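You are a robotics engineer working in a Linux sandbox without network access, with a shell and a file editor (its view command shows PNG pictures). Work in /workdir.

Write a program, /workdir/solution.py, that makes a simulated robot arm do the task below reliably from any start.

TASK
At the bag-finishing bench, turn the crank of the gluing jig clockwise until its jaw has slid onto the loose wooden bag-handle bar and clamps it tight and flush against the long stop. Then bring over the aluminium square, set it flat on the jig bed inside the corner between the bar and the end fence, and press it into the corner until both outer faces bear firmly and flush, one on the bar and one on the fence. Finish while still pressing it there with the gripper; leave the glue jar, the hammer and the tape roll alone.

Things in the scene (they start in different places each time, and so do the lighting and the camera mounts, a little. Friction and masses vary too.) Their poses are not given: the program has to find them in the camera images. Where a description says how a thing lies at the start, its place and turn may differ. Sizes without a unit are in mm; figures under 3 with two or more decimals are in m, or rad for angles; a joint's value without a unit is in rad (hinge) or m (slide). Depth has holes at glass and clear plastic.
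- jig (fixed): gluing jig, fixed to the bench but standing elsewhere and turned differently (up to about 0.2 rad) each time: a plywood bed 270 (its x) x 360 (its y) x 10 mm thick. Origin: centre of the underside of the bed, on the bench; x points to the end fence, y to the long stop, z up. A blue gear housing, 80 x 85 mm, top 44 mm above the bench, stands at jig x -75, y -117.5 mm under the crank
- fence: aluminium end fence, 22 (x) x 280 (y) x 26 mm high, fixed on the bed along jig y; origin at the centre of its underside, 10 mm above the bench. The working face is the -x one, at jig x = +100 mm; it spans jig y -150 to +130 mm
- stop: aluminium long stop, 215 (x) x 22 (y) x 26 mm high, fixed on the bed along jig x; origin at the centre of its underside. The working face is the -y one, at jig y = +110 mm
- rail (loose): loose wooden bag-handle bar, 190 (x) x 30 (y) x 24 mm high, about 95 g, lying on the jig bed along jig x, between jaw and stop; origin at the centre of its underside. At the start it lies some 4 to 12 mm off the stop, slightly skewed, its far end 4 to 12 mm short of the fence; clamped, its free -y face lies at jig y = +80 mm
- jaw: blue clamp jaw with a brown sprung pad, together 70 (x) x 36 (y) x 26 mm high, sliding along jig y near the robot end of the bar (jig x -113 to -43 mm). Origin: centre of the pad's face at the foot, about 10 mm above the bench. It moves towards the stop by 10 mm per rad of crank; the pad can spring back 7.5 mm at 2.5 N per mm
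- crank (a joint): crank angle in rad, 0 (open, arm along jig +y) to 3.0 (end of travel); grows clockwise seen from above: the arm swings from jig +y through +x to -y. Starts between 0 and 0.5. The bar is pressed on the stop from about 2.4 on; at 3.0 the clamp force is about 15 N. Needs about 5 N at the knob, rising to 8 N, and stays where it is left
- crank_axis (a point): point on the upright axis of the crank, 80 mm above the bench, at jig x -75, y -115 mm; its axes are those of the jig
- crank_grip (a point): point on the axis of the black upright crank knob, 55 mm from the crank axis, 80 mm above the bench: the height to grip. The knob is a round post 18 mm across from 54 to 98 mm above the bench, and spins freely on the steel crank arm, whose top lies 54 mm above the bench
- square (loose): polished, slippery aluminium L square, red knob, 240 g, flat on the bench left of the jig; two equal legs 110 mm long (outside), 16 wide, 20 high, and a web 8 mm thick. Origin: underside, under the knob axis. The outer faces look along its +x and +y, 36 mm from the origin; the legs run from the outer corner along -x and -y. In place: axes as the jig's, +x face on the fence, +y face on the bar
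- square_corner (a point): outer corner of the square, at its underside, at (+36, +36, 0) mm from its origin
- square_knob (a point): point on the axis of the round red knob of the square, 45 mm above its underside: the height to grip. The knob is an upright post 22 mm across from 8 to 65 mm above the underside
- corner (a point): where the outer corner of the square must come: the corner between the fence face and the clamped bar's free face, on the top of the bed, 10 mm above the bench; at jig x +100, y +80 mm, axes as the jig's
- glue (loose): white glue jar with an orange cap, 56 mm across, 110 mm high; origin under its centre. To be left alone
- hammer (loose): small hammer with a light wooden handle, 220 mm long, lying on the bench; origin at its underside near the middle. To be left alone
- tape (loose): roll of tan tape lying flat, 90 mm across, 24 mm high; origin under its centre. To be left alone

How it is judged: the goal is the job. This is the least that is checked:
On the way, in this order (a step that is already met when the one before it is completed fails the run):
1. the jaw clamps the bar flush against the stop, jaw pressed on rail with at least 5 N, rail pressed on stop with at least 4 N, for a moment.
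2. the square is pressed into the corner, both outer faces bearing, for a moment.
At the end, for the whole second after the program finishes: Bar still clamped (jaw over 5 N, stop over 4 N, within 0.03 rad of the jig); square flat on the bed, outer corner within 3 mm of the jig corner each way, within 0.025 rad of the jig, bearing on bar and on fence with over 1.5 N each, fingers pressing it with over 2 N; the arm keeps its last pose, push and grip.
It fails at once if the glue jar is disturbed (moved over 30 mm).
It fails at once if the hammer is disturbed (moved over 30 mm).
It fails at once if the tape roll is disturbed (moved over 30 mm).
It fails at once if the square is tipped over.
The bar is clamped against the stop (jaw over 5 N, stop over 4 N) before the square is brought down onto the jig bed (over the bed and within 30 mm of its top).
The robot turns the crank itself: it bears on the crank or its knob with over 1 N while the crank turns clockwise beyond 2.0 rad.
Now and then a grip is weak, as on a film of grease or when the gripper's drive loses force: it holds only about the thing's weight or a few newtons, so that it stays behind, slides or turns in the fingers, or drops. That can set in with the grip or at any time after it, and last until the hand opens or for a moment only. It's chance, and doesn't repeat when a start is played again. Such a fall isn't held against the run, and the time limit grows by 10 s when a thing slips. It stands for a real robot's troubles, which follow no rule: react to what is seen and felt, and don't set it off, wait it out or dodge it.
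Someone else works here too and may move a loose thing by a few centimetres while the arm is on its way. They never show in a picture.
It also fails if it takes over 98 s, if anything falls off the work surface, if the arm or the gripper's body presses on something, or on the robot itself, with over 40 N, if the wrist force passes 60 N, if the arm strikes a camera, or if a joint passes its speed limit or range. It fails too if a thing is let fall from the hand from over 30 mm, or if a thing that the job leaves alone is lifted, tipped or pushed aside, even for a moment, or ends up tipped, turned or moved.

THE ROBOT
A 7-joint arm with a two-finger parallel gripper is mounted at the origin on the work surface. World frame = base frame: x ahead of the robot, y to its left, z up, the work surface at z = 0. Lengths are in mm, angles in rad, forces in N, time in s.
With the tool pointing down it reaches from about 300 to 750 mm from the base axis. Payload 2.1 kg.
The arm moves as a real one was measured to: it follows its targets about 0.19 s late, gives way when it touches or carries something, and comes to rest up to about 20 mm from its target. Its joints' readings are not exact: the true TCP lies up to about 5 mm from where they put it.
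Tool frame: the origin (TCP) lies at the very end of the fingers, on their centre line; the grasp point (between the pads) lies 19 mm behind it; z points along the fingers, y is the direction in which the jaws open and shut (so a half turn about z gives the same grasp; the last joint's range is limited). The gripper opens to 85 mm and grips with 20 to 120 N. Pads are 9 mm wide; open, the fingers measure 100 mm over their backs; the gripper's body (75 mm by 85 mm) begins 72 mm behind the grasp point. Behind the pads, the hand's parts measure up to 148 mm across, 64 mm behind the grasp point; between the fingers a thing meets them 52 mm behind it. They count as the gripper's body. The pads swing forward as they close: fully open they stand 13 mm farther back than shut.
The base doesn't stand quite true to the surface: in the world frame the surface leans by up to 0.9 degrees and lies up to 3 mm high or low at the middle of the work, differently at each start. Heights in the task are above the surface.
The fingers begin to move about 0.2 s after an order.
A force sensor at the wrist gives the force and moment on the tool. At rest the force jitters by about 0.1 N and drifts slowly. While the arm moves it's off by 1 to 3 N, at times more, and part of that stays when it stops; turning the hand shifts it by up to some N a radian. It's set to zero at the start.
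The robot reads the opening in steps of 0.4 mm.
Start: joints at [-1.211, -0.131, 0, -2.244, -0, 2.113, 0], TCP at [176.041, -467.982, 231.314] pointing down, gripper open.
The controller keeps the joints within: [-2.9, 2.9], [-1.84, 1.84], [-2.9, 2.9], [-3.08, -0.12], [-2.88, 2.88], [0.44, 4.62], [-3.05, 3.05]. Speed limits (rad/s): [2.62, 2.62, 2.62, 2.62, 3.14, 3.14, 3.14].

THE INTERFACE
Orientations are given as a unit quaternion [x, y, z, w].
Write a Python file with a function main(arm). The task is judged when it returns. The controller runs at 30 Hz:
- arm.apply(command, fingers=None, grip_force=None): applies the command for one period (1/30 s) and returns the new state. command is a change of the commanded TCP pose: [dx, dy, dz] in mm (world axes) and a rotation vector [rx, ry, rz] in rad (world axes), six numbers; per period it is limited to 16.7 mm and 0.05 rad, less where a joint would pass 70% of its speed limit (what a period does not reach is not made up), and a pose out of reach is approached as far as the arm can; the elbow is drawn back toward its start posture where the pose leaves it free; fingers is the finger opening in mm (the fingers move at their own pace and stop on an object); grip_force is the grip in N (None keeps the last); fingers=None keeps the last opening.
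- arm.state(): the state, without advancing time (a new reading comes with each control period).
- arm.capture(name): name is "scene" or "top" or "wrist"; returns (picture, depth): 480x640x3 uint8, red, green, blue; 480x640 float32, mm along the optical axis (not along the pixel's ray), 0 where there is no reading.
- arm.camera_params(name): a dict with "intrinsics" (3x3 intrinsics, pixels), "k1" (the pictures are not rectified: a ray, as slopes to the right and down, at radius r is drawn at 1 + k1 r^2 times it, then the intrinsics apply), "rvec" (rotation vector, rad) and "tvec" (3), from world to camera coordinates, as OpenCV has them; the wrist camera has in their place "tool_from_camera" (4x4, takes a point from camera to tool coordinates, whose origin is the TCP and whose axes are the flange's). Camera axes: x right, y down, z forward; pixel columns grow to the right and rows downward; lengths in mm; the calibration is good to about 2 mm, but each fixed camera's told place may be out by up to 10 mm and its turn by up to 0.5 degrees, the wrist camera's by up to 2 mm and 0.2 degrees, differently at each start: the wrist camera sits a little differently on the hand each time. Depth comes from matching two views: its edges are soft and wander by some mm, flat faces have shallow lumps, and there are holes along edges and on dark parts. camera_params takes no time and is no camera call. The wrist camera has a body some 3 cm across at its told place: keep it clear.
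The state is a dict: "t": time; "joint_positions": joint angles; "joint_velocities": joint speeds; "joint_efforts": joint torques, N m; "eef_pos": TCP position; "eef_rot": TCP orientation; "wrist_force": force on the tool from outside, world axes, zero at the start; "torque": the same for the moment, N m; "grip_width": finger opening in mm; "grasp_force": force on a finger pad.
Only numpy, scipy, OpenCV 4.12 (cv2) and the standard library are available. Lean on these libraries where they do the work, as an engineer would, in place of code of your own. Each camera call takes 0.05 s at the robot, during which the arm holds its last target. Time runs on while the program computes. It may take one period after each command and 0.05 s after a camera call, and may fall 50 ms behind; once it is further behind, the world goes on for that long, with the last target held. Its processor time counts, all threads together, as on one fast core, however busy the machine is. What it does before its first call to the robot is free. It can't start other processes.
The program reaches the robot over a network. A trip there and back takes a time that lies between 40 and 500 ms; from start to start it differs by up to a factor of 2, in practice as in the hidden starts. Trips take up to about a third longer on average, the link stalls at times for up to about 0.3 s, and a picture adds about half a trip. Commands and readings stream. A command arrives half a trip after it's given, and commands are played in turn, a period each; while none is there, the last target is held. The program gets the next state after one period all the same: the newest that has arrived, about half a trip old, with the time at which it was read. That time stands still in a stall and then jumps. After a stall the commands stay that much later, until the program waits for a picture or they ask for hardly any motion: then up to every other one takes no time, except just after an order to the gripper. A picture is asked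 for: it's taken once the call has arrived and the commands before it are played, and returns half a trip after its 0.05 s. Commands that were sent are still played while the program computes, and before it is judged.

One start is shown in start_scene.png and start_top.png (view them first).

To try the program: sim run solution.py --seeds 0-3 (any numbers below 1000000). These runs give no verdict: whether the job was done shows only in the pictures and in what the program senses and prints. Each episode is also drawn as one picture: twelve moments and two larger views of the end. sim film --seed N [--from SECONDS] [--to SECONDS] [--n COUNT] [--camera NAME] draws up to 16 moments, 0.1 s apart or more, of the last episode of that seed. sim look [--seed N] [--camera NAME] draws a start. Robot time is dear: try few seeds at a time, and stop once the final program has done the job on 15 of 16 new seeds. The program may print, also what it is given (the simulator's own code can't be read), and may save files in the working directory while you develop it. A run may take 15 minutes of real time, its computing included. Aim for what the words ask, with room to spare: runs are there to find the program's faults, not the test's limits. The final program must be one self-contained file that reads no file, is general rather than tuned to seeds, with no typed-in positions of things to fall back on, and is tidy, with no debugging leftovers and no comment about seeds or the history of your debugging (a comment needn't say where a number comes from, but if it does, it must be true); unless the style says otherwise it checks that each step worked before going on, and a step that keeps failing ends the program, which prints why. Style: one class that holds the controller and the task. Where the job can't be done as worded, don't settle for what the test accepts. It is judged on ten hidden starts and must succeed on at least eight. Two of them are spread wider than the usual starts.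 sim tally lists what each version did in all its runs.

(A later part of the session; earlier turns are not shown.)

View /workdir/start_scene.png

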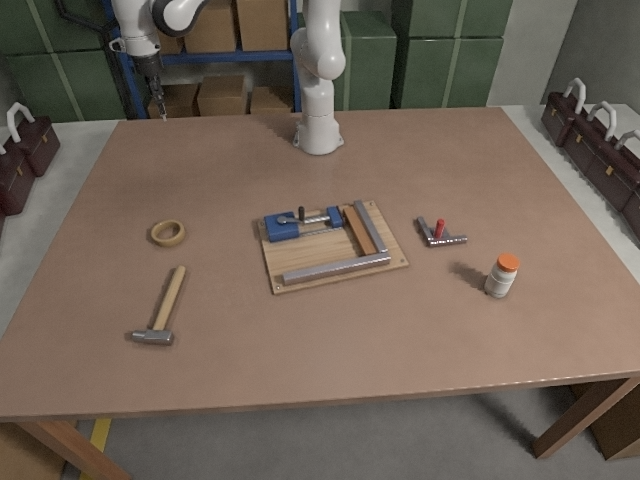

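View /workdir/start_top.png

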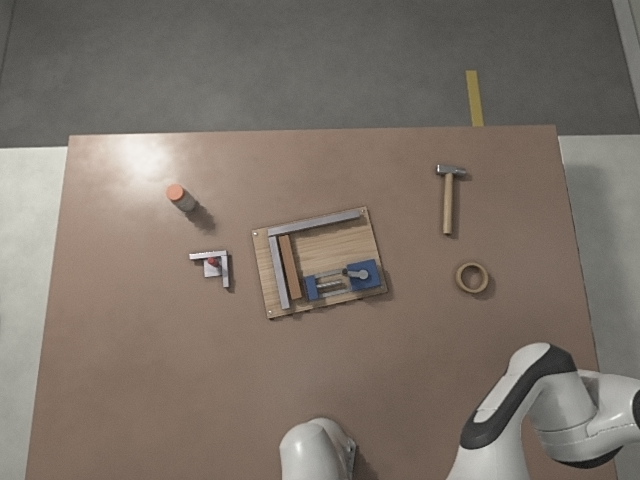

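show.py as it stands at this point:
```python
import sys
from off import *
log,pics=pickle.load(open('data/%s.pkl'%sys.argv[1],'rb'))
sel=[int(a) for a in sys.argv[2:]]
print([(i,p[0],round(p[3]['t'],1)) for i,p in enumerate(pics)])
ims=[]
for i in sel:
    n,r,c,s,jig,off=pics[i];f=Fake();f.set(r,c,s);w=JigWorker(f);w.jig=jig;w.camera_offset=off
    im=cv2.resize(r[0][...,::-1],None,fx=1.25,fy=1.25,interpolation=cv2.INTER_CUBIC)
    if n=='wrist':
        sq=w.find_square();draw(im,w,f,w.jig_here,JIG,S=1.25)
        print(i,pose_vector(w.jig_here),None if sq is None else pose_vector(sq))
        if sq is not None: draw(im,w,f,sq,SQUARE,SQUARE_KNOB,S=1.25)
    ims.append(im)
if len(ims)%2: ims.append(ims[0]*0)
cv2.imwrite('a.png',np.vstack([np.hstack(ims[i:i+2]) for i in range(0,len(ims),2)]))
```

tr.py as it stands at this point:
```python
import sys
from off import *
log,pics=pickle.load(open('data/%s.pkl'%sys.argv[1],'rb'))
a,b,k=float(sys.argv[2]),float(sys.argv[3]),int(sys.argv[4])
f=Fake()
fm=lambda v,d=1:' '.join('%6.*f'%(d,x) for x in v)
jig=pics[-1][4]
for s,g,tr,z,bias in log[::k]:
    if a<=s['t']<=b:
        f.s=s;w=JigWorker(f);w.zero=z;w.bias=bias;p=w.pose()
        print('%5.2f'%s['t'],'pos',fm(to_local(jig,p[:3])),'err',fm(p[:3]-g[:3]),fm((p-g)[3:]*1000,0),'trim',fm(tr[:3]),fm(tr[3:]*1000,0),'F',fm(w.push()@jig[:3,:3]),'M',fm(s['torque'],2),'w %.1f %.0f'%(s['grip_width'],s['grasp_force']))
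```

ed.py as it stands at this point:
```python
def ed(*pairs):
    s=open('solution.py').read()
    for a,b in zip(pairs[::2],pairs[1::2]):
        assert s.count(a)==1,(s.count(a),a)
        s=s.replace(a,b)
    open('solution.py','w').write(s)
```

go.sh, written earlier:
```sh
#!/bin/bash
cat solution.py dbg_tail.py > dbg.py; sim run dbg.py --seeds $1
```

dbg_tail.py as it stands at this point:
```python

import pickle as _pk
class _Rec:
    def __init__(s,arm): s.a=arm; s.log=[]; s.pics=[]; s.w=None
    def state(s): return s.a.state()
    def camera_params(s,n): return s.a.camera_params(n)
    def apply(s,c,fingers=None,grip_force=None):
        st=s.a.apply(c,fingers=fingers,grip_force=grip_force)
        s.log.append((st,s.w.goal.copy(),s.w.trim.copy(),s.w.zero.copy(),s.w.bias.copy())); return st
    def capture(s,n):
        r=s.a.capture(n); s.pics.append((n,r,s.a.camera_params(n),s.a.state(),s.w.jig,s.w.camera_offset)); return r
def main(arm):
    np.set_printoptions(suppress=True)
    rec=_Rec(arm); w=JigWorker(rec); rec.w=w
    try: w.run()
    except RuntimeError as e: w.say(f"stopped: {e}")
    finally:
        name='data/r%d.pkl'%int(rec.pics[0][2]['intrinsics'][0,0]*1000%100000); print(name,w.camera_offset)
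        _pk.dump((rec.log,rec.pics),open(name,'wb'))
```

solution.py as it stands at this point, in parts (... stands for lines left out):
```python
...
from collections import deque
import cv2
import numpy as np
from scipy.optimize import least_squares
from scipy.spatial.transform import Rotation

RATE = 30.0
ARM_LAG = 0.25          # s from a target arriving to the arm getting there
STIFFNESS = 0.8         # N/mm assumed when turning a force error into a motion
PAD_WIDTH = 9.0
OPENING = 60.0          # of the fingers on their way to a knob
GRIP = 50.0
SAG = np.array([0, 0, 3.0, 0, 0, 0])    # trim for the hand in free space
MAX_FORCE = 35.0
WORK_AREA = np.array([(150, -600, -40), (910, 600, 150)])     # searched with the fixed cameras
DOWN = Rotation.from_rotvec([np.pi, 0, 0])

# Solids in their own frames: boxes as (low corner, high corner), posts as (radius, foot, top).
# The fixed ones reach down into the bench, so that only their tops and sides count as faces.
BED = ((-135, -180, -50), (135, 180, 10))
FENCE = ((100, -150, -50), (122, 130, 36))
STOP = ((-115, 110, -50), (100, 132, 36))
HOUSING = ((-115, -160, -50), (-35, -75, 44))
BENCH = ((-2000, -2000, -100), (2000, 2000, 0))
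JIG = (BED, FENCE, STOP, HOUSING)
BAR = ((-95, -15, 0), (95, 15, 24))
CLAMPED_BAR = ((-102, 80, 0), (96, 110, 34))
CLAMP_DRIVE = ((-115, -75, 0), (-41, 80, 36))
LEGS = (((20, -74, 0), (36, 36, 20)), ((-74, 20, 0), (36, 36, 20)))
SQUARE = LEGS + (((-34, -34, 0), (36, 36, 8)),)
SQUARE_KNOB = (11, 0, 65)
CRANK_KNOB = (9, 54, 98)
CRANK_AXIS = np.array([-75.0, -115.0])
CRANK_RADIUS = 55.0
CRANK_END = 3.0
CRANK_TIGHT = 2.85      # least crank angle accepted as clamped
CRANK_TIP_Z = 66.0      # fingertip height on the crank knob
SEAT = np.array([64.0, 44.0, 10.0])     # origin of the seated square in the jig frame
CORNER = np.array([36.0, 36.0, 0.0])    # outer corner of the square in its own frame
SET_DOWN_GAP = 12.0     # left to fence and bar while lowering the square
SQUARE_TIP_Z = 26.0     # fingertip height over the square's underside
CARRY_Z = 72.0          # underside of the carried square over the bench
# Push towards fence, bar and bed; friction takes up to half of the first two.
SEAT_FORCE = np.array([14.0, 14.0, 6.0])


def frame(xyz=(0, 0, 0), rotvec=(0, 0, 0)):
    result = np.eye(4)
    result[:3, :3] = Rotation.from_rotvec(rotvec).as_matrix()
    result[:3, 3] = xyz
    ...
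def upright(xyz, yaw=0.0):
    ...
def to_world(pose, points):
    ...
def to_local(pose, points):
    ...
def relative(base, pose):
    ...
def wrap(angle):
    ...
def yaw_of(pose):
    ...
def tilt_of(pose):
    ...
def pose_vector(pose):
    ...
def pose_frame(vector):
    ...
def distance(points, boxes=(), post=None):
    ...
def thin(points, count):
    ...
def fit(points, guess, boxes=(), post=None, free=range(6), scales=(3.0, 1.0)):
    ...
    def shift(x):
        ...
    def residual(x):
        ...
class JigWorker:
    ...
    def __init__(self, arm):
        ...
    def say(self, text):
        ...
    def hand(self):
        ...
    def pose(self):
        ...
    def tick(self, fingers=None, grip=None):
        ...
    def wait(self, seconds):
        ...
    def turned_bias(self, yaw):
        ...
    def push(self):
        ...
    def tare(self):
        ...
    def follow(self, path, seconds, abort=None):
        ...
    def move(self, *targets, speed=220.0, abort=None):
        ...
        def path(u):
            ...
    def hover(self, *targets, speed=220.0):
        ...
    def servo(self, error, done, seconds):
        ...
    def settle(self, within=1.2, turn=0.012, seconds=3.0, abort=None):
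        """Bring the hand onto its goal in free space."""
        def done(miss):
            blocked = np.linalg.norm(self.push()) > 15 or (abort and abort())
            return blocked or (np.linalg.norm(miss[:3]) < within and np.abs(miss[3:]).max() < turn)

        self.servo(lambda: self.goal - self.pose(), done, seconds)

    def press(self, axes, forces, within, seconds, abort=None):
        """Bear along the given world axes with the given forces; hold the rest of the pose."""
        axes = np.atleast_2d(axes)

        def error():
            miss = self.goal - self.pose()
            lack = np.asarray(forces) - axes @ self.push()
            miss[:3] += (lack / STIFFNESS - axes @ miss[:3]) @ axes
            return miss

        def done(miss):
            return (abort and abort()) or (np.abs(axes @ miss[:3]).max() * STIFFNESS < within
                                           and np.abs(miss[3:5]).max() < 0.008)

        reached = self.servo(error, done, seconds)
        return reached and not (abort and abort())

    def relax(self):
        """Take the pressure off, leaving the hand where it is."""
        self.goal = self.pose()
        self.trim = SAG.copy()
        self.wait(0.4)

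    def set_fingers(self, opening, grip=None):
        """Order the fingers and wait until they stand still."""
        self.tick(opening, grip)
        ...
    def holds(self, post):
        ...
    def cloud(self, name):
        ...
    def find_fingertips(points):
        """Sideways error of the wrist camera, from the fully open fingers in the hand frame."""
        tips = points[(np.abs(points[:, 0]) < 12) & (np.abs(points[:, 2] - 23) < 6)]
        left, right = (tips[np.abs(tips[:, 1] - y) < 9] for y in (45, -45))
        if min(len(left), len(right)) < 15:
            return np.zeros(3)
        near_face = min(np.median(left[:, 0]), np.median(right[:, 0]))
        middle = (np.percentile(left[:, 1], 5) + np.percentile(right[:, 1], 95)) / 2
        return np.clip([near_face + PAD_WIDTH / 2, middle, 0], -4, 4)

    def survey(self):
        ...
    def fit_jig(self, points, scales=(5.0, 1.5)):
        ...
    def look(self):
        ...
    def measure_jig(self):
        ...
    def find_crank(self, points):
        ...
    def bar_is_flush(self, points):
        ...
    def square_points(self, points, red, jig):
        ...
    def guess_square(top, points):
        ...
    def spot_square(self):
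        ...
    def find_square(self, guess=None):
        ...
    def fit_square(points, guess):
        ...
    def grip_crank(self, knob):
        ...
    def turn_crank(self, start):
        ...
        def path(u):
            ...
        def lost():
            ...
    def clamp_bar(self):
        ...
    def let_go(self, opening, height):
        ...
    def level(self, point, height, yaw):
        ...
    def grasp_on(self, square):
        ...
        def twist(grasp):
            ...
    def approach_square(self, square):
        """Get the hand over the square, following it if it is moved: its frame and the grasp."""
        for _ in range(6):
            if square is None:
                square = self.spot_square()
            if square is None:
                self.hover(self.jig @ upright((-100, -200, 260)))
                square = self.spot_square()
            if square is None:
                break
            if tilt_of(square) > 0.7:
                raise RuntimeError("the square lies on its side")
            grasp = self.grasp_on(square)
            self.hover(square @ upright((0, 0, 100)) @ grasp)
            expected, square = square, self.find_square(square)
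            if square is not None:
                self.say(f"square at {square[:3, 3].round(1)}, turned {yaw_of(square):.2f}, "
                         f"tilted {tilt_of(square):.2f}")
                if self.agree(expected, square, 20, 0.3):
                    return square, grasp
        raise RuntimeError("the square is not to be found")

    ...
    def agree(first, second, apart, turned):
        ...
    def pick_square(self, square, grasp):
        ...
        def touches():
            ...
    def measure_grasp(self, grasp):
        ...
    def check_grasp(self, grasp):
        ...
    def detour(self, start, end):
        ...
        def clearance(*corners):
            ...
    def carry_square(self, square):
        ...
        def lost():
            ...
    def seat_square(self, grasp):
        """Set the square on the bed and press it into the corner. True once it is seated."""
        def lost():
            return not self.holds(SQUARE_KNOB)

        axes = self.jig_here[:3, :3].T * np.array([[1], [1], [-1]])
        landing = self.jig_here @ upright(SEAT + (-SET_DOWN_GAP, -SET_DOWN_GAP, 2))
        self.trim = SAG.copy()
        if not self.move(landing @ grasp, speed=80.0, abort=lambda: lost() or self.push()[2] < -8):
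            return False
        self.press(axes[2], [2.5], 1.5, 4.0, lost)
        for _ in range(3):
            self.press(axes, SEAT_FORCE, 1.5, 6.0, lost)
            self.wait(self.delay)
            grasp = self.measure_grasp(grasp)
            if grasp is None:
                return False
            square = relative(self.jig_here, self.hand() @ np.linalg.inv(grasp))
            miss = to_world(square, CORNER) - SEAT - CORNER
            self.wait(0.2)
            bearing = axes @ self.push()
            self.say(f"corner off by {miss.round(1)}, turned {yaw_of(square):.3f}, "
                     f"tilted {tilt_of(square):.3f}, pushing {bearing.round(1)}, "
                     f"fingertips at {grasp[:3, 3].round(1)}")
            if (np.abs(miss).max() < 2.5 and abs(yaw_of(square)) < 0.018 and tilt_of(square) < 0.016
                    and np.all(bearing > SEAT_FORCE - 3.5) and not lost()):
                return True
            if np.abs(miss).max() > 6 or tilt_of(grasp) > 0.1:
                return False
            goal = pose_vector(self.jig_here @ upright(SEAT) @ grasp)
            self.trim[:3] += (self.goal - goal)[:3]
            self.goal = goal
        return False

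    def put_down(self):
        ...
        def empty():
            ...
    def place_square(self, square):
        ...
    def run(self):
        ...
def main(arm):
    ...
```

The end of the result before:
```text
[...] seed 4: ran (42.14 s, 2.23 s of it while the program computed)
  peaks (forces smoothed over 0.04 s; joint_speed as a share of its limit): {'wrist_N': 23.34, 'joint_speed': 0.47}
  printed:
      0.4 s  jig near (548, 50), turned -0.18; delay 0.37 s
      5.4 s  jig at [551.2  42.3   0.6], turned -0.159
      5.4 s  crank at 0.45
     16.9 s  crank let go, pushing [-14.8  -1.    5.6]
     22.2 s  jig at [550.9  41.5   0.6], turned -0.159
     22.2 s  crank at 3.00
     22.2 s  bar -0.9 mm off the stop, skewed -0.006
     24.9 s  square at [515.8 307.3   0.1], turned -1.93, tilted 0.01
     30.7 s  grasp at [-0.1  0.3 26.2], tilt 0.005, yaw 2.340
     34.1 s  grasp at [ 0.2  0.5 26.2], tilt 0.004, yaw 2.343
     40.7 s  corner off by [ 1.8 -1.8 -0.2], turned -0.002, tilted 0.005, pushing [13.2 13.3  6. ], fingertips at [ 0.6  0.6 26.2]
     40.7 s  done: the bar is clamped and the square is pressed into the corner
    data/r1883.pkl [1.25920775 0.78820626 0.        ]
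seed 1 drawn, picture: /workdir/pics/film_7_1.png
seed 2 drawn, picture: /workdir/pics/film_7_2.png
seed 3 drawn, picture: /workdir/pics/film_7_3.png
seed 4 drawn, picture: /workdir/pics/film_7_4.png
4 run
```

```bash
cd /workdir; sed -i "s/int(rec.pics\[0\]\[2\]\['intrinsics'\]\[0,0\]\*1000%100000)/int(rec.pics[0][1][0].sum()%100000)/" dbg_tail.py; python3 show.py r1883 12 13;python3 tr.py r1883 34 41 7
```

View /workdir/a.png

```text
[(0, 'top', 0.3), (1, 'top', 0.7), (2, 'top', 0.8), (3, 'top', 1.0), (4, 'top', 1.3), (5, 'wrist', 5.2), (6, 'wrist', 8.2), (7, 'wrist', 9.7), (8, 'wrist', 23.1), (9, 'wrist', 27.0), (10, 'wrist', 28.3), (11, 'wrist', 30.1), (12, 'wrist', 33.9), (13, 'wrist', 37.7), (14, 'wrist', 46.5)]
12 [587.62  -32.712   4.716  -0.014   0.005   0.185] [462.564 434.357  59.505   0.     -0.01    0.423]
13 [587.802 -31.263  -1.414  -0.014   0.015   0.182] [630.14    8.51   68.37   -0.027   0.001   0.17 ]
34.14 pos  -38.2  481.8   93.5 err    2.5    5.0  -11.4     13    -16      1 trim    0.0    0.0    7.7      0      0      0 F    0.1    0.2    2.6 M   0.02   0.02   0.05 w 20.0 49
34.38 pos  -39.7  478.1   96.1 err   -4.1   15.1   -8.7      2    -10      7 trim    0.0    0.0    7.7      0      0      0 F    0.6    0.2    2.8 M   0.04   0.07   0.06 w 20.0 49
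34.61 pos  -35.0  469.6   98.9 err   -8.7   33.7   -5.7     -3    -14      8 trim    0.0    0.0    7.7      0      0      0 F    0.6   -0.3    2.2 M   0.08   0.09   0.06 w 20.0 49
34.84 pos  -27.0  447.7   98.6 err  -11.9   50.1   -5.6    -12    -17     13 trim    0.0    0.0    7.7      0      0      0 F    1.2    0.2    2.9 M   0.15   0.06   0.06 w 20.0 49
35.07 pos  -19.6  410.5   98.2 err  -16.4   59.6   -5.4    -21     -9     19 trim    0.0    0.0    7.7      0      0      0 F   -0.1    0.2    2.9 M   0.13   0.05   0.05 w 20.0 49
35.31 pos  -11.0  360.5   98.8 err  -19.6   62.3   -4.1    -28      0     21 trim    0.0    0.0    7.7      0      0      0 F   -0.9    0.3    2.9 M   0.12   0.04   0.04 w 20.0 49
35.55 pos   -1.3  304.9   99.0 err  -21.7   61.9   -3.1    -30      7     22 trim    0.0    0.0    7.7      0      0      0 F   -0.9    0.2    2.8 M   0.12  -0.00   0.04 w 20.0 49
35.77 pos    8.4  252.5   98.5 err  -23.9   63.7   -2.8    -30      9     24 trim    0.0    0.0    7.7      0      0      0 F    0.6   -0.6    1.9 M   0.10  -0.03   0.03 w 20.0 49
36.01 pos   17.1  194.5   98.5 err  -24.5   55.8   -2.0    -28     11     20 trim    0.0    0.0    7.7      0      0      0 F    1.0    0.2    2.8 M   0.09  -0.05   0.05 w 20.0 49
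36.23 pos   20.7  144.7   99.1 err  -28.5   47.9   -0.6    -24     11     16 trim    0.0    0.0    7.7      0      0      0 F   -0.1    0.6    3.0 M   0.04  -0.03   0.04 w 20.0 49
36.48 pos   28.5   98.1  102.5 err  -25.1   34.3    3.4    -19      0      7 trim    0.0    0.0    7.7      0      0      0 F    0.2    0.7    2.1 M   0.05  -0.00   0.04 w 20.0 49
36.69 pos   36.5   67.1  101.6 err  -19.5   24.5    2.8    -18     -7      1 trim    0.0    0.0    7.7      0      0      0 F    0.4    1.3    1.4 M   0.02  -0.00   0.04 w 20.0 49
36.92 pos   43.4   42.9   99.5 err  -11.0    8.5    1.0    -20    -13     -8 trim    0.0    0.0    7.7      0      0      0 F    0.9    0.5    2.7 M   0.03   0.01   0.06 w 20.0 49
37.17 pos   47.0   29.7   98.8 err   -5.1   -3.8    0.3    -22    -13    -16 trim    0.0    0.0    7.7      0      0      0 F   -0.1    0.1    2.4 M   0.01   0.01   0.06 w 20.0 49
37.40 pos   48.1   30.6   98.7 err   -4.1   -2.7    0.2    -19    -13    -15 trim    0.0    0.0    7.7      0      0      0 F   -0.2   -0.5    2.2 M   0.09   0.03   0.03 w 20.0 49
38.02 pos   48.7   32.6   98.4 err   -3.9   -0.6    1.4    -11    -12    -15 trim    0.0    0.0    3.0      0      0      0 F    0.2    0.3    2.5 M   0.05   0.04   0.04 w 20.0 49
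38.24 pos   48.1   33.2   96.4 err   -4.6   -0.3   12.7    -10     -9    -14 trim    0.0    0.0    3.0      0      0      0 F   -0.3    0.3    2.5 M   0.06   0.02   0.04 w 20.0 49
38.49 pos   44.2   34.4   85.6 err   -8.5   -0.1   22.9     -9      7    -14 trim    0.0    0.0    3.0      0      0      0 F   -0.2    0.2    2.2 M   0.04   0.01   0.05 w 20.0 49
38.73 pos   43.8   34.7   67.2 err   -9.1   -0.2   22.2     -8     13    -13 trim    0.0    0.0    3.0      0      0      0 F    0.6    0.3    2.0 M   0.04  -0.03   0.03 w 20.0 49
38.92 pos   44.2   34.9   49.5 err   -8.9   -0.3   10.1     -9     15    -12 trim    0.0    0.0    3.0      0      0      0 F    0.6   -0.0    3.2 M   0.04  -0.05   0.05 w 20.0 49
39.18 pos   45.1   35.0   38.5 err   -8.2   -0.2   -1.0     -7     14    -12 trim    0.0    0.0    3.0      0      0      0 F    0.1    0.1    2.2 M   0.04  -0.05   0.03 w 20.0 49
39.42 pos   45.1   35.2   38.2 err   -8.3   -0.0   -1.2     -6     15    -12 trim    4.8   -0.0   -0.5      4     -8      7 F    0.2    0.2    2.2 M   0.02  -0.04   0.03 w 20.0 49
39.65 pos   45.2   35.5   38.1 err   -8.3    0.3   -1.3     -4     14    -12 trim    7.7   -0.2   -2.5      5    -14     12 F    0.1    0.3    1.7 M  -0.01  -0.01   0.05 w 20.0 50
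39.85 pos   46.6   35.7   37.8 err   -6.9    0.8   -1.6     -1     10    -13 trim   11.4   -0.6   -4.9      6    -19     18 F    1.2    0.0    0.1 M  -0.06   0.12   0.02 w 20.0 50
40.12 pos   50.5   35.1   37.6 err   -3.0    0.9   -1.9      1      0    -13 trim   11.6   -1.2   -5.4      4    -16     24 F    1.1   -0.1   -0.4 M  -0.07   0.21  -0.01 w 20.0 50
40.35 pos   52.5   34.6   37.6 err   -0.9    0.8   -2.0      2     -3     -9 trim   12.9   -1.5   -6.4      4    -17     28 F    1.6    0.2   -2.4 M  -0.12   0.50  -0.00 w 20.0 50
40.59 pos   54.6   33.8   37.6 err    1.3    0.4   -2.0      1     -5     -3 trim   23.1   15.1  -10.3      3    -13     33 F    1.5   -0.1   -2.5 M  -0.06   0.58  -0.00 w 20.0 50
40.83 pos   55.5   33.8   37.6 err    2.2    0.5   -2.0      1     -6      2 trim   25.5   19.4  -11.1      3    -11     30 F    2.0    0.5   -3.3 M  -0.23   0.71   0.00 w 20.0 50
```

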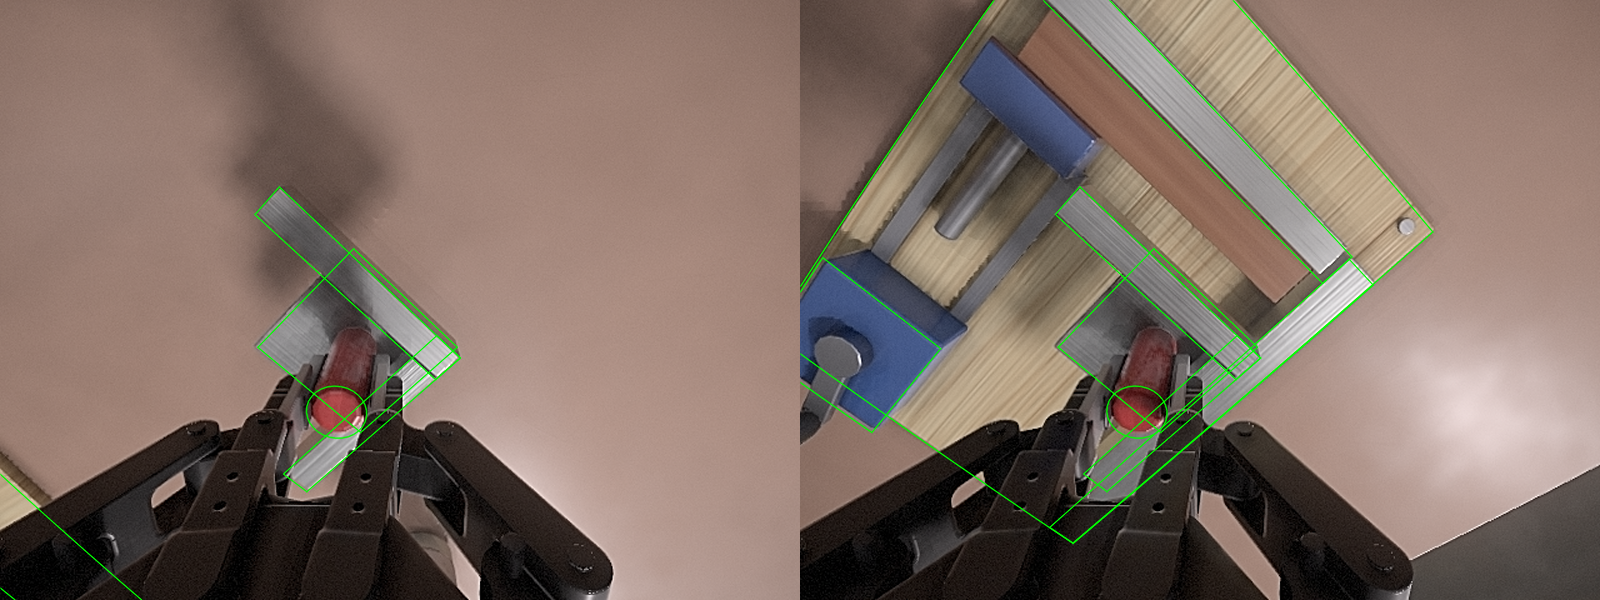

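```bash
cd /workdir; python3 show.py r1883 14;python3 tr.py r1883 41 47 7; python3 -c "
import cv2,numpy as np
I=[cv2.resize(cv2.imread('pics/film_7_%d.png'%i)[790:1060,160:460],None,fx=2.6,fy=2.6,interpolation=cv2.INTER_CUBIC) for i in (1,2,3,4)]
cv2.imwrite('b.png',np.vstack([np.hstack(I[:2]),np.hstack(I[2:])]))"
```

View /workdir/b.png

```text
[(0, 'top', 0.3), (1, 'top', 0.7), (2, 'top', 0.8), (3, 'top', 1.0), (4, 'top', 1.3), (5, 'wrist', 5.2), (6, 'wrist', 8.2), (7, 'wrist', 9.7), (8, 'wrist', 23.1), (9, 'wrist', 27.0), (10, 'wrist', 28.3), (11, 'wrist', 30.1), (12, 'wrist', 33.9), (13, 'wrist', 37.7), (14, 'wrist', 46.5)]
14 [588.719 -30.597  -1.143  -0.014   0.013   0.187] [643.569  26.083   7.857  -0.021   0.021   0.182]
41.05 pos   65.9   39.7   37.7 err   11.4    8.3   -2.1      1    -15     18 trim   32.8   31.4  -12.3      3     -3     23 F    5.5    2.1   -9.5 M  -1.55   2.24  -0.29 w 20.0 51
41.29 pos   65.8   40.0   37.6 err   11.2    8.6   -2.2     -0     -5     21 trim   33.8   36.2  -10.2      3     -3     12 F    7.4    3.3   -8.0 M  -1.30   2.05  -0.35 w 20.0 51
41.46 pos   66.2   40.8   37.8 err   11.4    9.4   -2.0     -2      6     17 trim   35.6   42.9   -8.7      4     -6      5 F   11.2    5.5   -9.6 M  -1.87   2.57  -0.36 w 20.0 51
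41.76 pos   66.5   44.0   38.6 err   11.1   12.6   -1.3     -7     23     10 trim   35.1   46.9   -7.0      8    -20      0 F   12.7    5.9   -9.0 M  -2.10   3.03  -0.16 w 20.0 51
41.99 pos   66.6   47.7   38.9 err   10.6   16.2   -1.0    -11     26      7 trim   35.2   51.6   -5.6     12    -30     -4 F   13.1    7.5   -7.9 M  -2.51   3.10  -0.03 w 20.0 51
42.23 pos   66.6   47.8   38.9 err   10.6   16.4   -1.0    -11     26      4 trim   34.9   54.4   -4.8     18    -44     -5 F   13.3    9.0   -8.1 M  -2.81   3.08   0.05 w 20.0 51
42.46 pos   66.6   47.9   38.9 err   10.6   16.4   -1.0    -13     26      2 trim   35.1   56.7   -3.1     24    -55     -6 F   13.5   10.1   -8.8 M  -3.09   3.11   0.10 w 20.0 51
42.67 pos   66.8   47.9   38.9 err   10.7   16.5   -1.0    -13     26      2 trim   33.9   58.7   -1.2     30    -68     -7 F   16.2   10.6   -9.7 M  -3.38   3.81   0.13 w 20.0 51
42.92 pos   66.9   48.0   38.9 err   10.8   16.6   -1.0    -13     22      1 trim   31.8   59.9    1.5     36    -78     -7 F   16.3   11.2   -9.6 M  -3.64   3.99   0.13 w 20.0 51
43.15 pos   66.9   48.1   38.6 err   10.8   16.7   -1.3    -12     11      1 trim   30.9   61.1    2.9     42    -83     -8 F   15.8   11.9   -8.7 M  -3.86   3.85   0.10 w 20.0 51
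43.39 pos   66.9   48.2   38.2 err   10.7   16.8   -1.7    -11     -4      2 trim   30.1   61.9    3.8     47    -81     -9 F   14.3   12.8   -7.0 M  -3.96   3.47   0.04 w 20.0 51
43.62 pos   66.9   48.3   38.1 err   10.7   16.9   -1.8    -10    -13      2 trim   30.5   62.6    3.8     51    -74     -9 F   12.9   13.1   -6.1 M  -4.14   3.28   0.01 w 20.0 51
43.86 pos   66.9   48.3   38.1 err   10.8   16.9   -1.8    -10    -14      2 trim   31.5   63.1    3.5     56    -67    -10 F   12.3   13.4   -5.5 M  -4.19   3.22  -0.03 w 20.0 51
44.08 pos   66.9   48.3   38.1 err   10.8   16.9   -1.8    -10    -14      2 trim   32.3   63.6    3.2     60    -61    -11 F   12.4   13.6   -5.6 M  -4.27   3.21  -0.03 w 20.0 51
44.33 pos   66.9   48.3   38.1 err   10.8   16.9   -1.8     -9    -14      1 trim   33.2   63.9    3.2     64    -54    -12 F   12.9   13.4   -6.5 M  -4.31   3.32  -0.02 w 20.0 51
44.56 pos   66.9   48.4   38.1 err   10.7   17.0   -1.8     -7    -14      1 trim   33.6   64.5    3.9     67    -47    -12 F   12.9   13.3   -7.1 M  -4.37   3.38   0.01 w 20.0 51
44.78 pos   66.9   48.4   38.1 err   10.8   17.0   -1.8     -5    -14     -0 trim   34.1   65.0    4.2     70    -41    -12 F   12.4   13.3   -5.3 M  -4.43   3.25   0.03 w 20.0 51
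45.02 pos   66.9   48.4   38.2 err   10.7   17.0   -1.7     -4    -13     -1 trim   36.2   65.6    1.6     72    -35    -11 F   10.1   13.6   -1.6 M  -4.45   2.61   0.04 w 20.0 50
45.26 pos   66.8   48.4   38.2 err   10.6   17.0   -1.7     -3     -9     -1 trim   38.2   66.1   -1.1     73    -30    -11 F   11.0   13.6   -1.8 M  -4.46   2.62   0.12 w 20.0 50
45.49 pos   66.7   48.5   38.2 err   10.5   17.0   -1.7     -3     -1     -2 trim   38.9   66.5   -3.0     75    -30    -10 F   13.4   13.5   -3.9 M  -4.43   2.96   0.14 w 20.0 50
45.73 pos   66.7   48.5   38.3 err   10.5   17.0   -1.6     -3      6     -2 trim   38.3   66.7   -3.3     76    -33     -9 F   14.9   13.6   -5.0 M  -4.52   3.25   0.21 w 20.0 51
45.94 pos   66.7   48.5   38.4 err   10.5   17.0   -1.5     -3      9     -2 trim   38.1   66.7   -3.3     76    -35     -9 F   15.5   13.5   -6.4 M  -4.56   3.42   0.19 w 20.0 51
46.18 pos   66.7   48.5   38.4 err   10.5   17.0   -1.6     -2      9     -2 trim   38.1   66.7   -3.3     76    -35     -9 F   15.4   13.7   -6.1 M  -4.60   3.36   0.21 w 20.0 51
```

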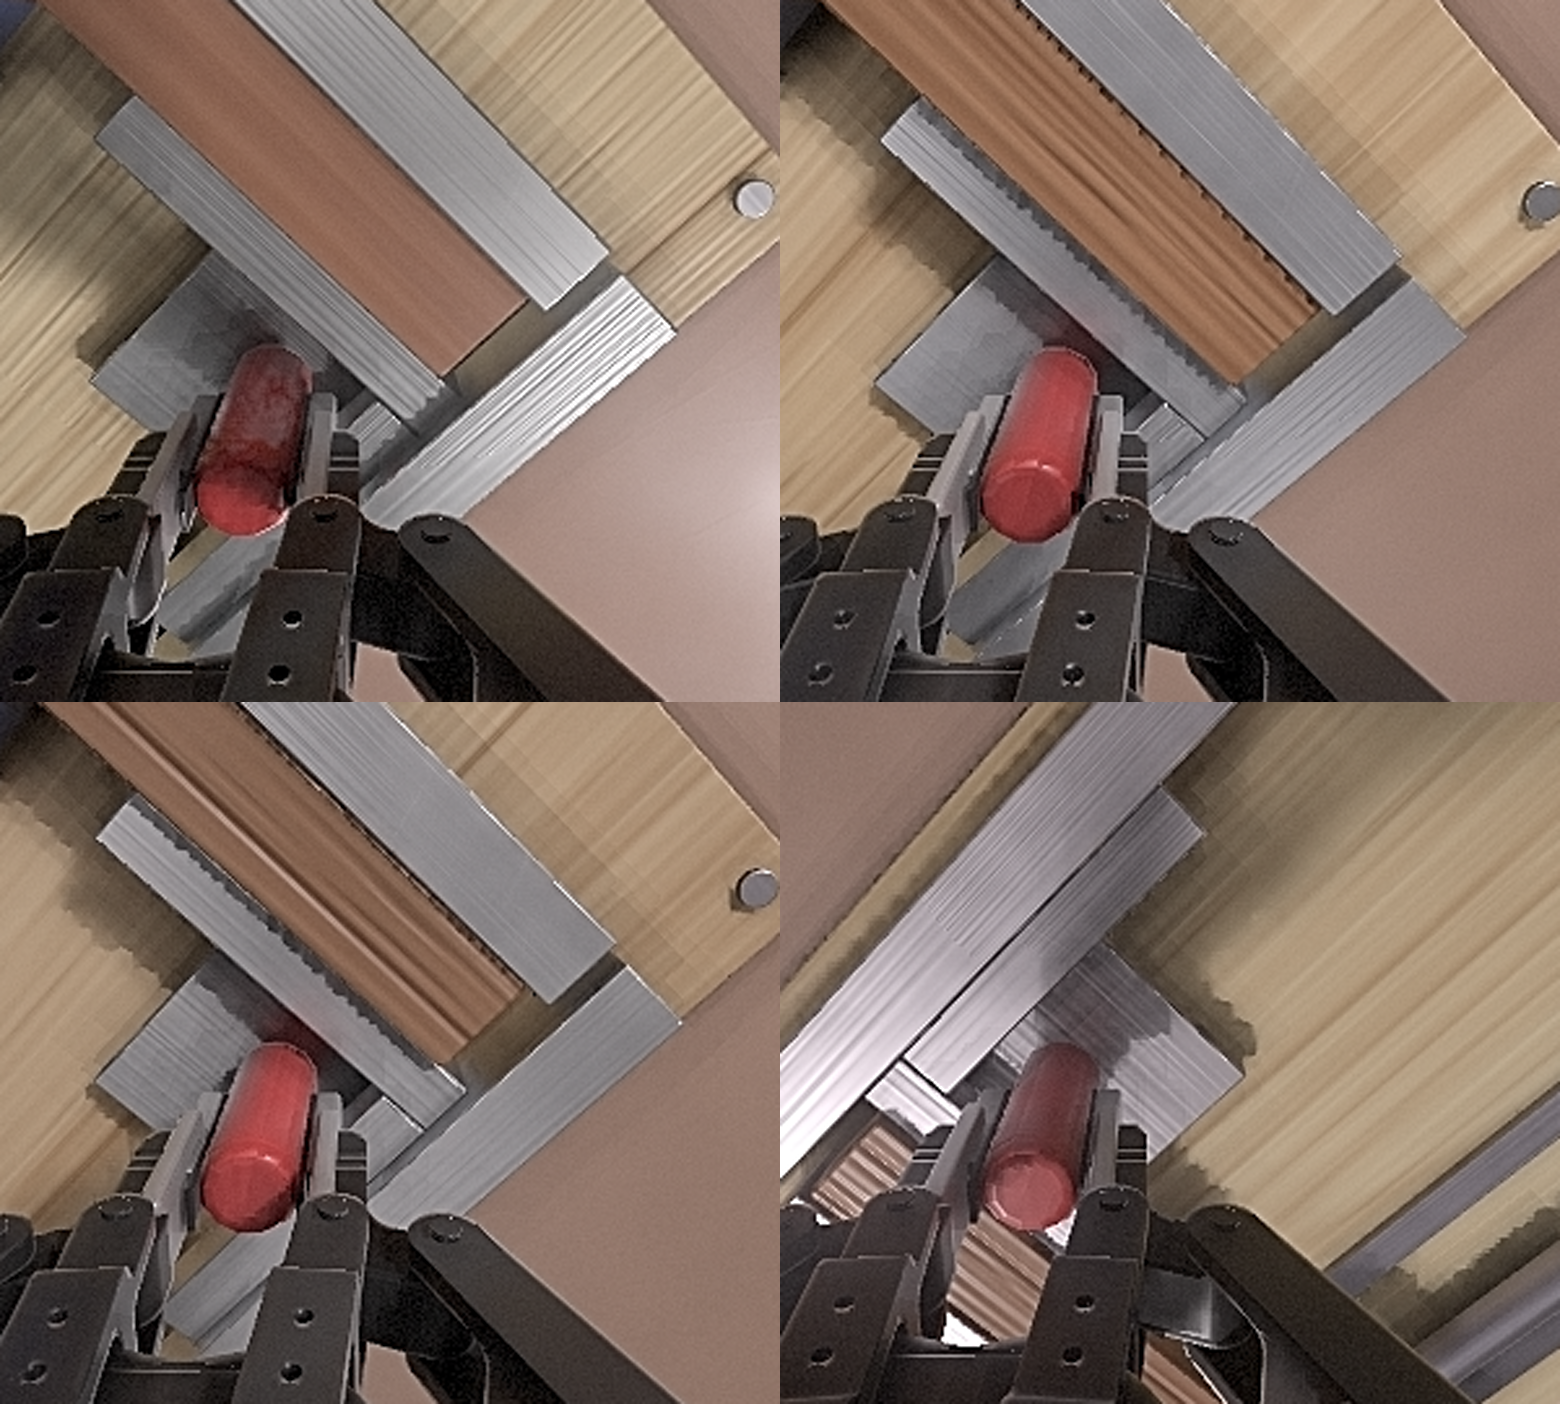

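```bash
cd /workdir; python3 - <<'E'
from ed import ed
s=open('solution.py').read()
def between(a,b): return s[s.index(a):s.index(b)]
ed('STOP = ((-115, 110, -50), (100, 132, 36))','STOP = ((-120, 110, -50), (95, 132, 36))',
'[14.0, 14.0, 6.0]','[13.0, 13.0, 7.0]',
'min(np.median(left[:, 0]), np.median(right[:, 0]))','min(np.percentile(tip[:, 0], 25) for tip in (left, right))',
'''STIFFNESS = 0.8         # N/mm assumed when turning a force error into a motion
''','''STIFFNESS = 0.7         # N/mm with which the arm gives way, roughly
LEAN = 0.004            # rad/N by which a sideways push tilts the hand, roughly
''',
between('        axes = np.atleast_2d(axes)','    def relax('),
'''        axes = np.atleast_2d(axes)

        def lack():
            return (forces - axes @ self.push()) @ axes

        def error():
            miss = self.goal - self.pose()
            miss[:3] += lack() / STIFFNESS - axes @ miss[:3] @ axes
            miss[3:] *= 0.6
            return miss

        def done(_):
            level = np.abs(self.goal - self.pose())[3:5].max() < tilt
            return abort() or (level and np.abs(axes @ lack()).max() < 1.5)

        step = lack()
        step = np.r_[step / STIFFNESS, LEAN * step[1], -LEAN * step[0], 0]
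        for _ in range(15):
            self.trim = self.trim + step / 15
            self.tick()
        self.wait(self.delay)
        self.servo(error, done, seconds)

''',
'def press(self, axes, forces, within, seconds, abort=None):','def press(self, axes, forces, tilt, seconds, abort):',
'''        self.press(axes[2], [2.5], 1.5, 4.0, lost)
        for _ in range(3):
            self.press(axes, SEAT_FORCE, 1.5, 6.0, lost)
            self.wait(self.delay)
''','''        self.press(axes[2], [3.0], 0.015, 3.0, lost)
        if not self.move(self.jig_here @ upright(SEAT + (3, 3, 2)) @ grasp, speed=30.0, abort=lost):
            return False
        for flat in (0.007, 0.010, 0.016):
            self.press(axes, SEAT_FORCE, 0.005, 5.0, lost)
            self.wait(self.delay)
''',
'''            if (np.abs(miss).max() < 2.5 and abs(yaw_of(square)) < 0.018 and tilt_of(square) < 0.016
''','''            if (np.all(np.abs(miss) < (3, 3, 1.5)) and abs(yaw_of(square)) < 0.018
                    and tilt_of(square) < flat
''',
'''                if self.agree(expected, square, 20, 0.3):''','''                if self.agree(expected, square, 30, 0.3):''',
)
E
./go.sh 5-8
```

```text
seed 5: ran (45.63 s, 2.08 s of it while the program computed)
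  peaks (forces smoothed over 0.04 s; joint_speed as a share of its limit): {'wrist_N': 19.06, 'joint_speed': 0.47}
  printed:
      0.5 s  jig near (584, -102), turned -0.10; delay 0.39 s
      5.1 s  jig at [ 582.7 -106.    -5.2], turned -0.081
      5.1 s  crank at 0.00
     17.9 s  crank let go, pushing [-14.6  -0.7   3. ]
     23.3 s  jig at [ 582.3 -106.1   -5. ], turned -0.083
     23.3 s  crank at 3.01
     23.3 s  bar -1.0 mm off the stop, skewed -0.001
     26.4 s  square at [572.4 248.9  -0.3], turned -2.42, tilted 0.00
     31.7 s  grasp at [-0.1  0.6 26.6], tilt 0.002, yaw 2.346
     35.8 s  grasp at [-0.   0.3 26.5], tilt 0.000, yaw 2.346
     44.2 s  corner off by [ 0.8 -0.5 -0.1], turned 0.009, tilted 0.005, pushing [13.1 12.   7.1], fingertips at [ 2.8 -1.2 21.4]
     44.2 s  done: the bar is clamped and the square is pressed into the corner
    data/r57953.pkl [0.22110614 1.10865431 0.        ]
seed 6: ran (43.69 s, 1.93 s of it while the program computed)
  peaks (forces smoothed over 0.04 s; joint_speed as a share of its limit): {'wrist_N': 20.45, 'joint_speed': 0.39}
  printed:
      0.4 s  jig near (540, -94), turned -0.06; delay 0.37 s
      4.8 s  jig at [538.  -96.2   2.2], turned -0.045
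      4.8 s  crank at 0.34
     16.7 s  crank let go, pushing [-15.5  -3.    4. ]
     22.3 s  jig at [538.  -96.8   2.3], turned -0.045
     22.3 s  crank at 3.00
     22.3 s  bar -1.0 mm off the stop, skewed -0.001
     25.6 s  square at [432.5 304.6   4.6], turned 2.30, tilted 0.01
     31.2 s  grasp at [-0.4  1.1 26.2], tilt 0.008, yaw -0.785
     35.1 s  grasp at [-0.2  1.3 26.2], tilt 0.007, yaw -0.783
     42.3 s  corner off by [ 0.3  1.  -0.1], turned -0.001, tilted 0.005, pushing [14.  12.8  7.4], fingertips at [ 0.   1.7 26.2]
     42.3 s  done: the bar is clamped and the square is pressed into the corner
    data/r53240.pkl [1.58129045 1.49013683 0.        ]
seed 7: ran (44.73 s, 1.9 s of it while the program computed)
  peaks (forces smoothed over 0.04 s; joint_speed as a share of its limit): {'wrist_N': 20.3, 'joint_speed': 0.39}
  printed:
      0.3 s  jig near (528, -138), turned -0.10; delay 0.38 s
      4.5 s  jig at [ 525.7 -143.3   -1.1], turned -0.104
      4.5 s  crank at 0.40
     16.3 s  crank let go, pushing [-15.3  -1.8   3.4]
     21.9 s  jig at [ 525.6 -143.1   -1.2], turned -0.104
     21.9 s  crank at 3.00
     21.9 s  bar -0.7 mm off the stop, skewed 0.001
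     25.0 s  square at [522.1 230.9   3.3], turned -1.31, tilted 0.01
     31.4 s  grasp at [ 0.3 -0.2 26. ], tilt 0.000, yaw 2.341
     34.6 s  grasp at [ 0.6 -0.1 26. ], tilt 0.001, yaw 2.349
     43.3 s  corner off by [ 1.8 -1.2 -0.2], turned 0.013, tilted 0.005, pushing [13.5 13.2  7.6], fingertips at [ 2.  -1.  22.7]
     43.3 s  done: the bar is clamped and the square is pressed into the corner
    data/r49163.pkl [1.72988905 0.23118101 0.        ]
seed 8: ran (50.25 s, 2.01 s of it while the program computed)
  peaks (forces smoothed over 0.04 s; joint_speed as a share of its limit): {'wrist_N': 20.2, 'joint_speed': 0.39}; upsets: ['square was moved 16 mm at 27.9 s']
  printed:
      0.4 s  jig near (540, -26), turned 0.10; delay 0.43 s
      5.5 s  jig at [537.6 -26.6  -1.8], turned 0.121
      5.5 s  crank at 0.06
     19.1 s  crank let go, pushing [-14.2  -4.3   4. ]
     24.9 s  jig at [537.8 -27.4  -1.6], turned 0.118
     24.9 s  crank at 3.01
     24.9 s  bar -0.6 mm off the stop, skewed -0.000
     29.5 s  square at [531.9 421.9  -2.4], turned -2.73, tilted 0.01
     35.4 s  grasp at [ 0.2  0.3 26.4], tilt 0.002, yaw -0.786
     41.3 s  grasp at [ 0.5  0.3 26.3], tilt 0.001, yaw -0.787
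     48.8 s  corner off by [ 0.7  0.6 -0.1], turned -0.005, tilted 0.004, pushing [13.8 12.6  7.4], fingertips at [ 0.6  0.7 26.3]
     48.8 s  done: the bar is clamped and the square is pressed into the corner
    data/r99180.pkl [2.07094423 0.04125563 0.        ]
seed 5 drawn, picture: /workdir/pics/film_11_5.png
seed 6 drawn, picture: /workdir/pics/film_11_6.png
seed 7 drawn, picture: /workdir/pics/film_11_7.png
seed 8 drawn, picture: /workdir/pics/film_11_8.png
4 run
```

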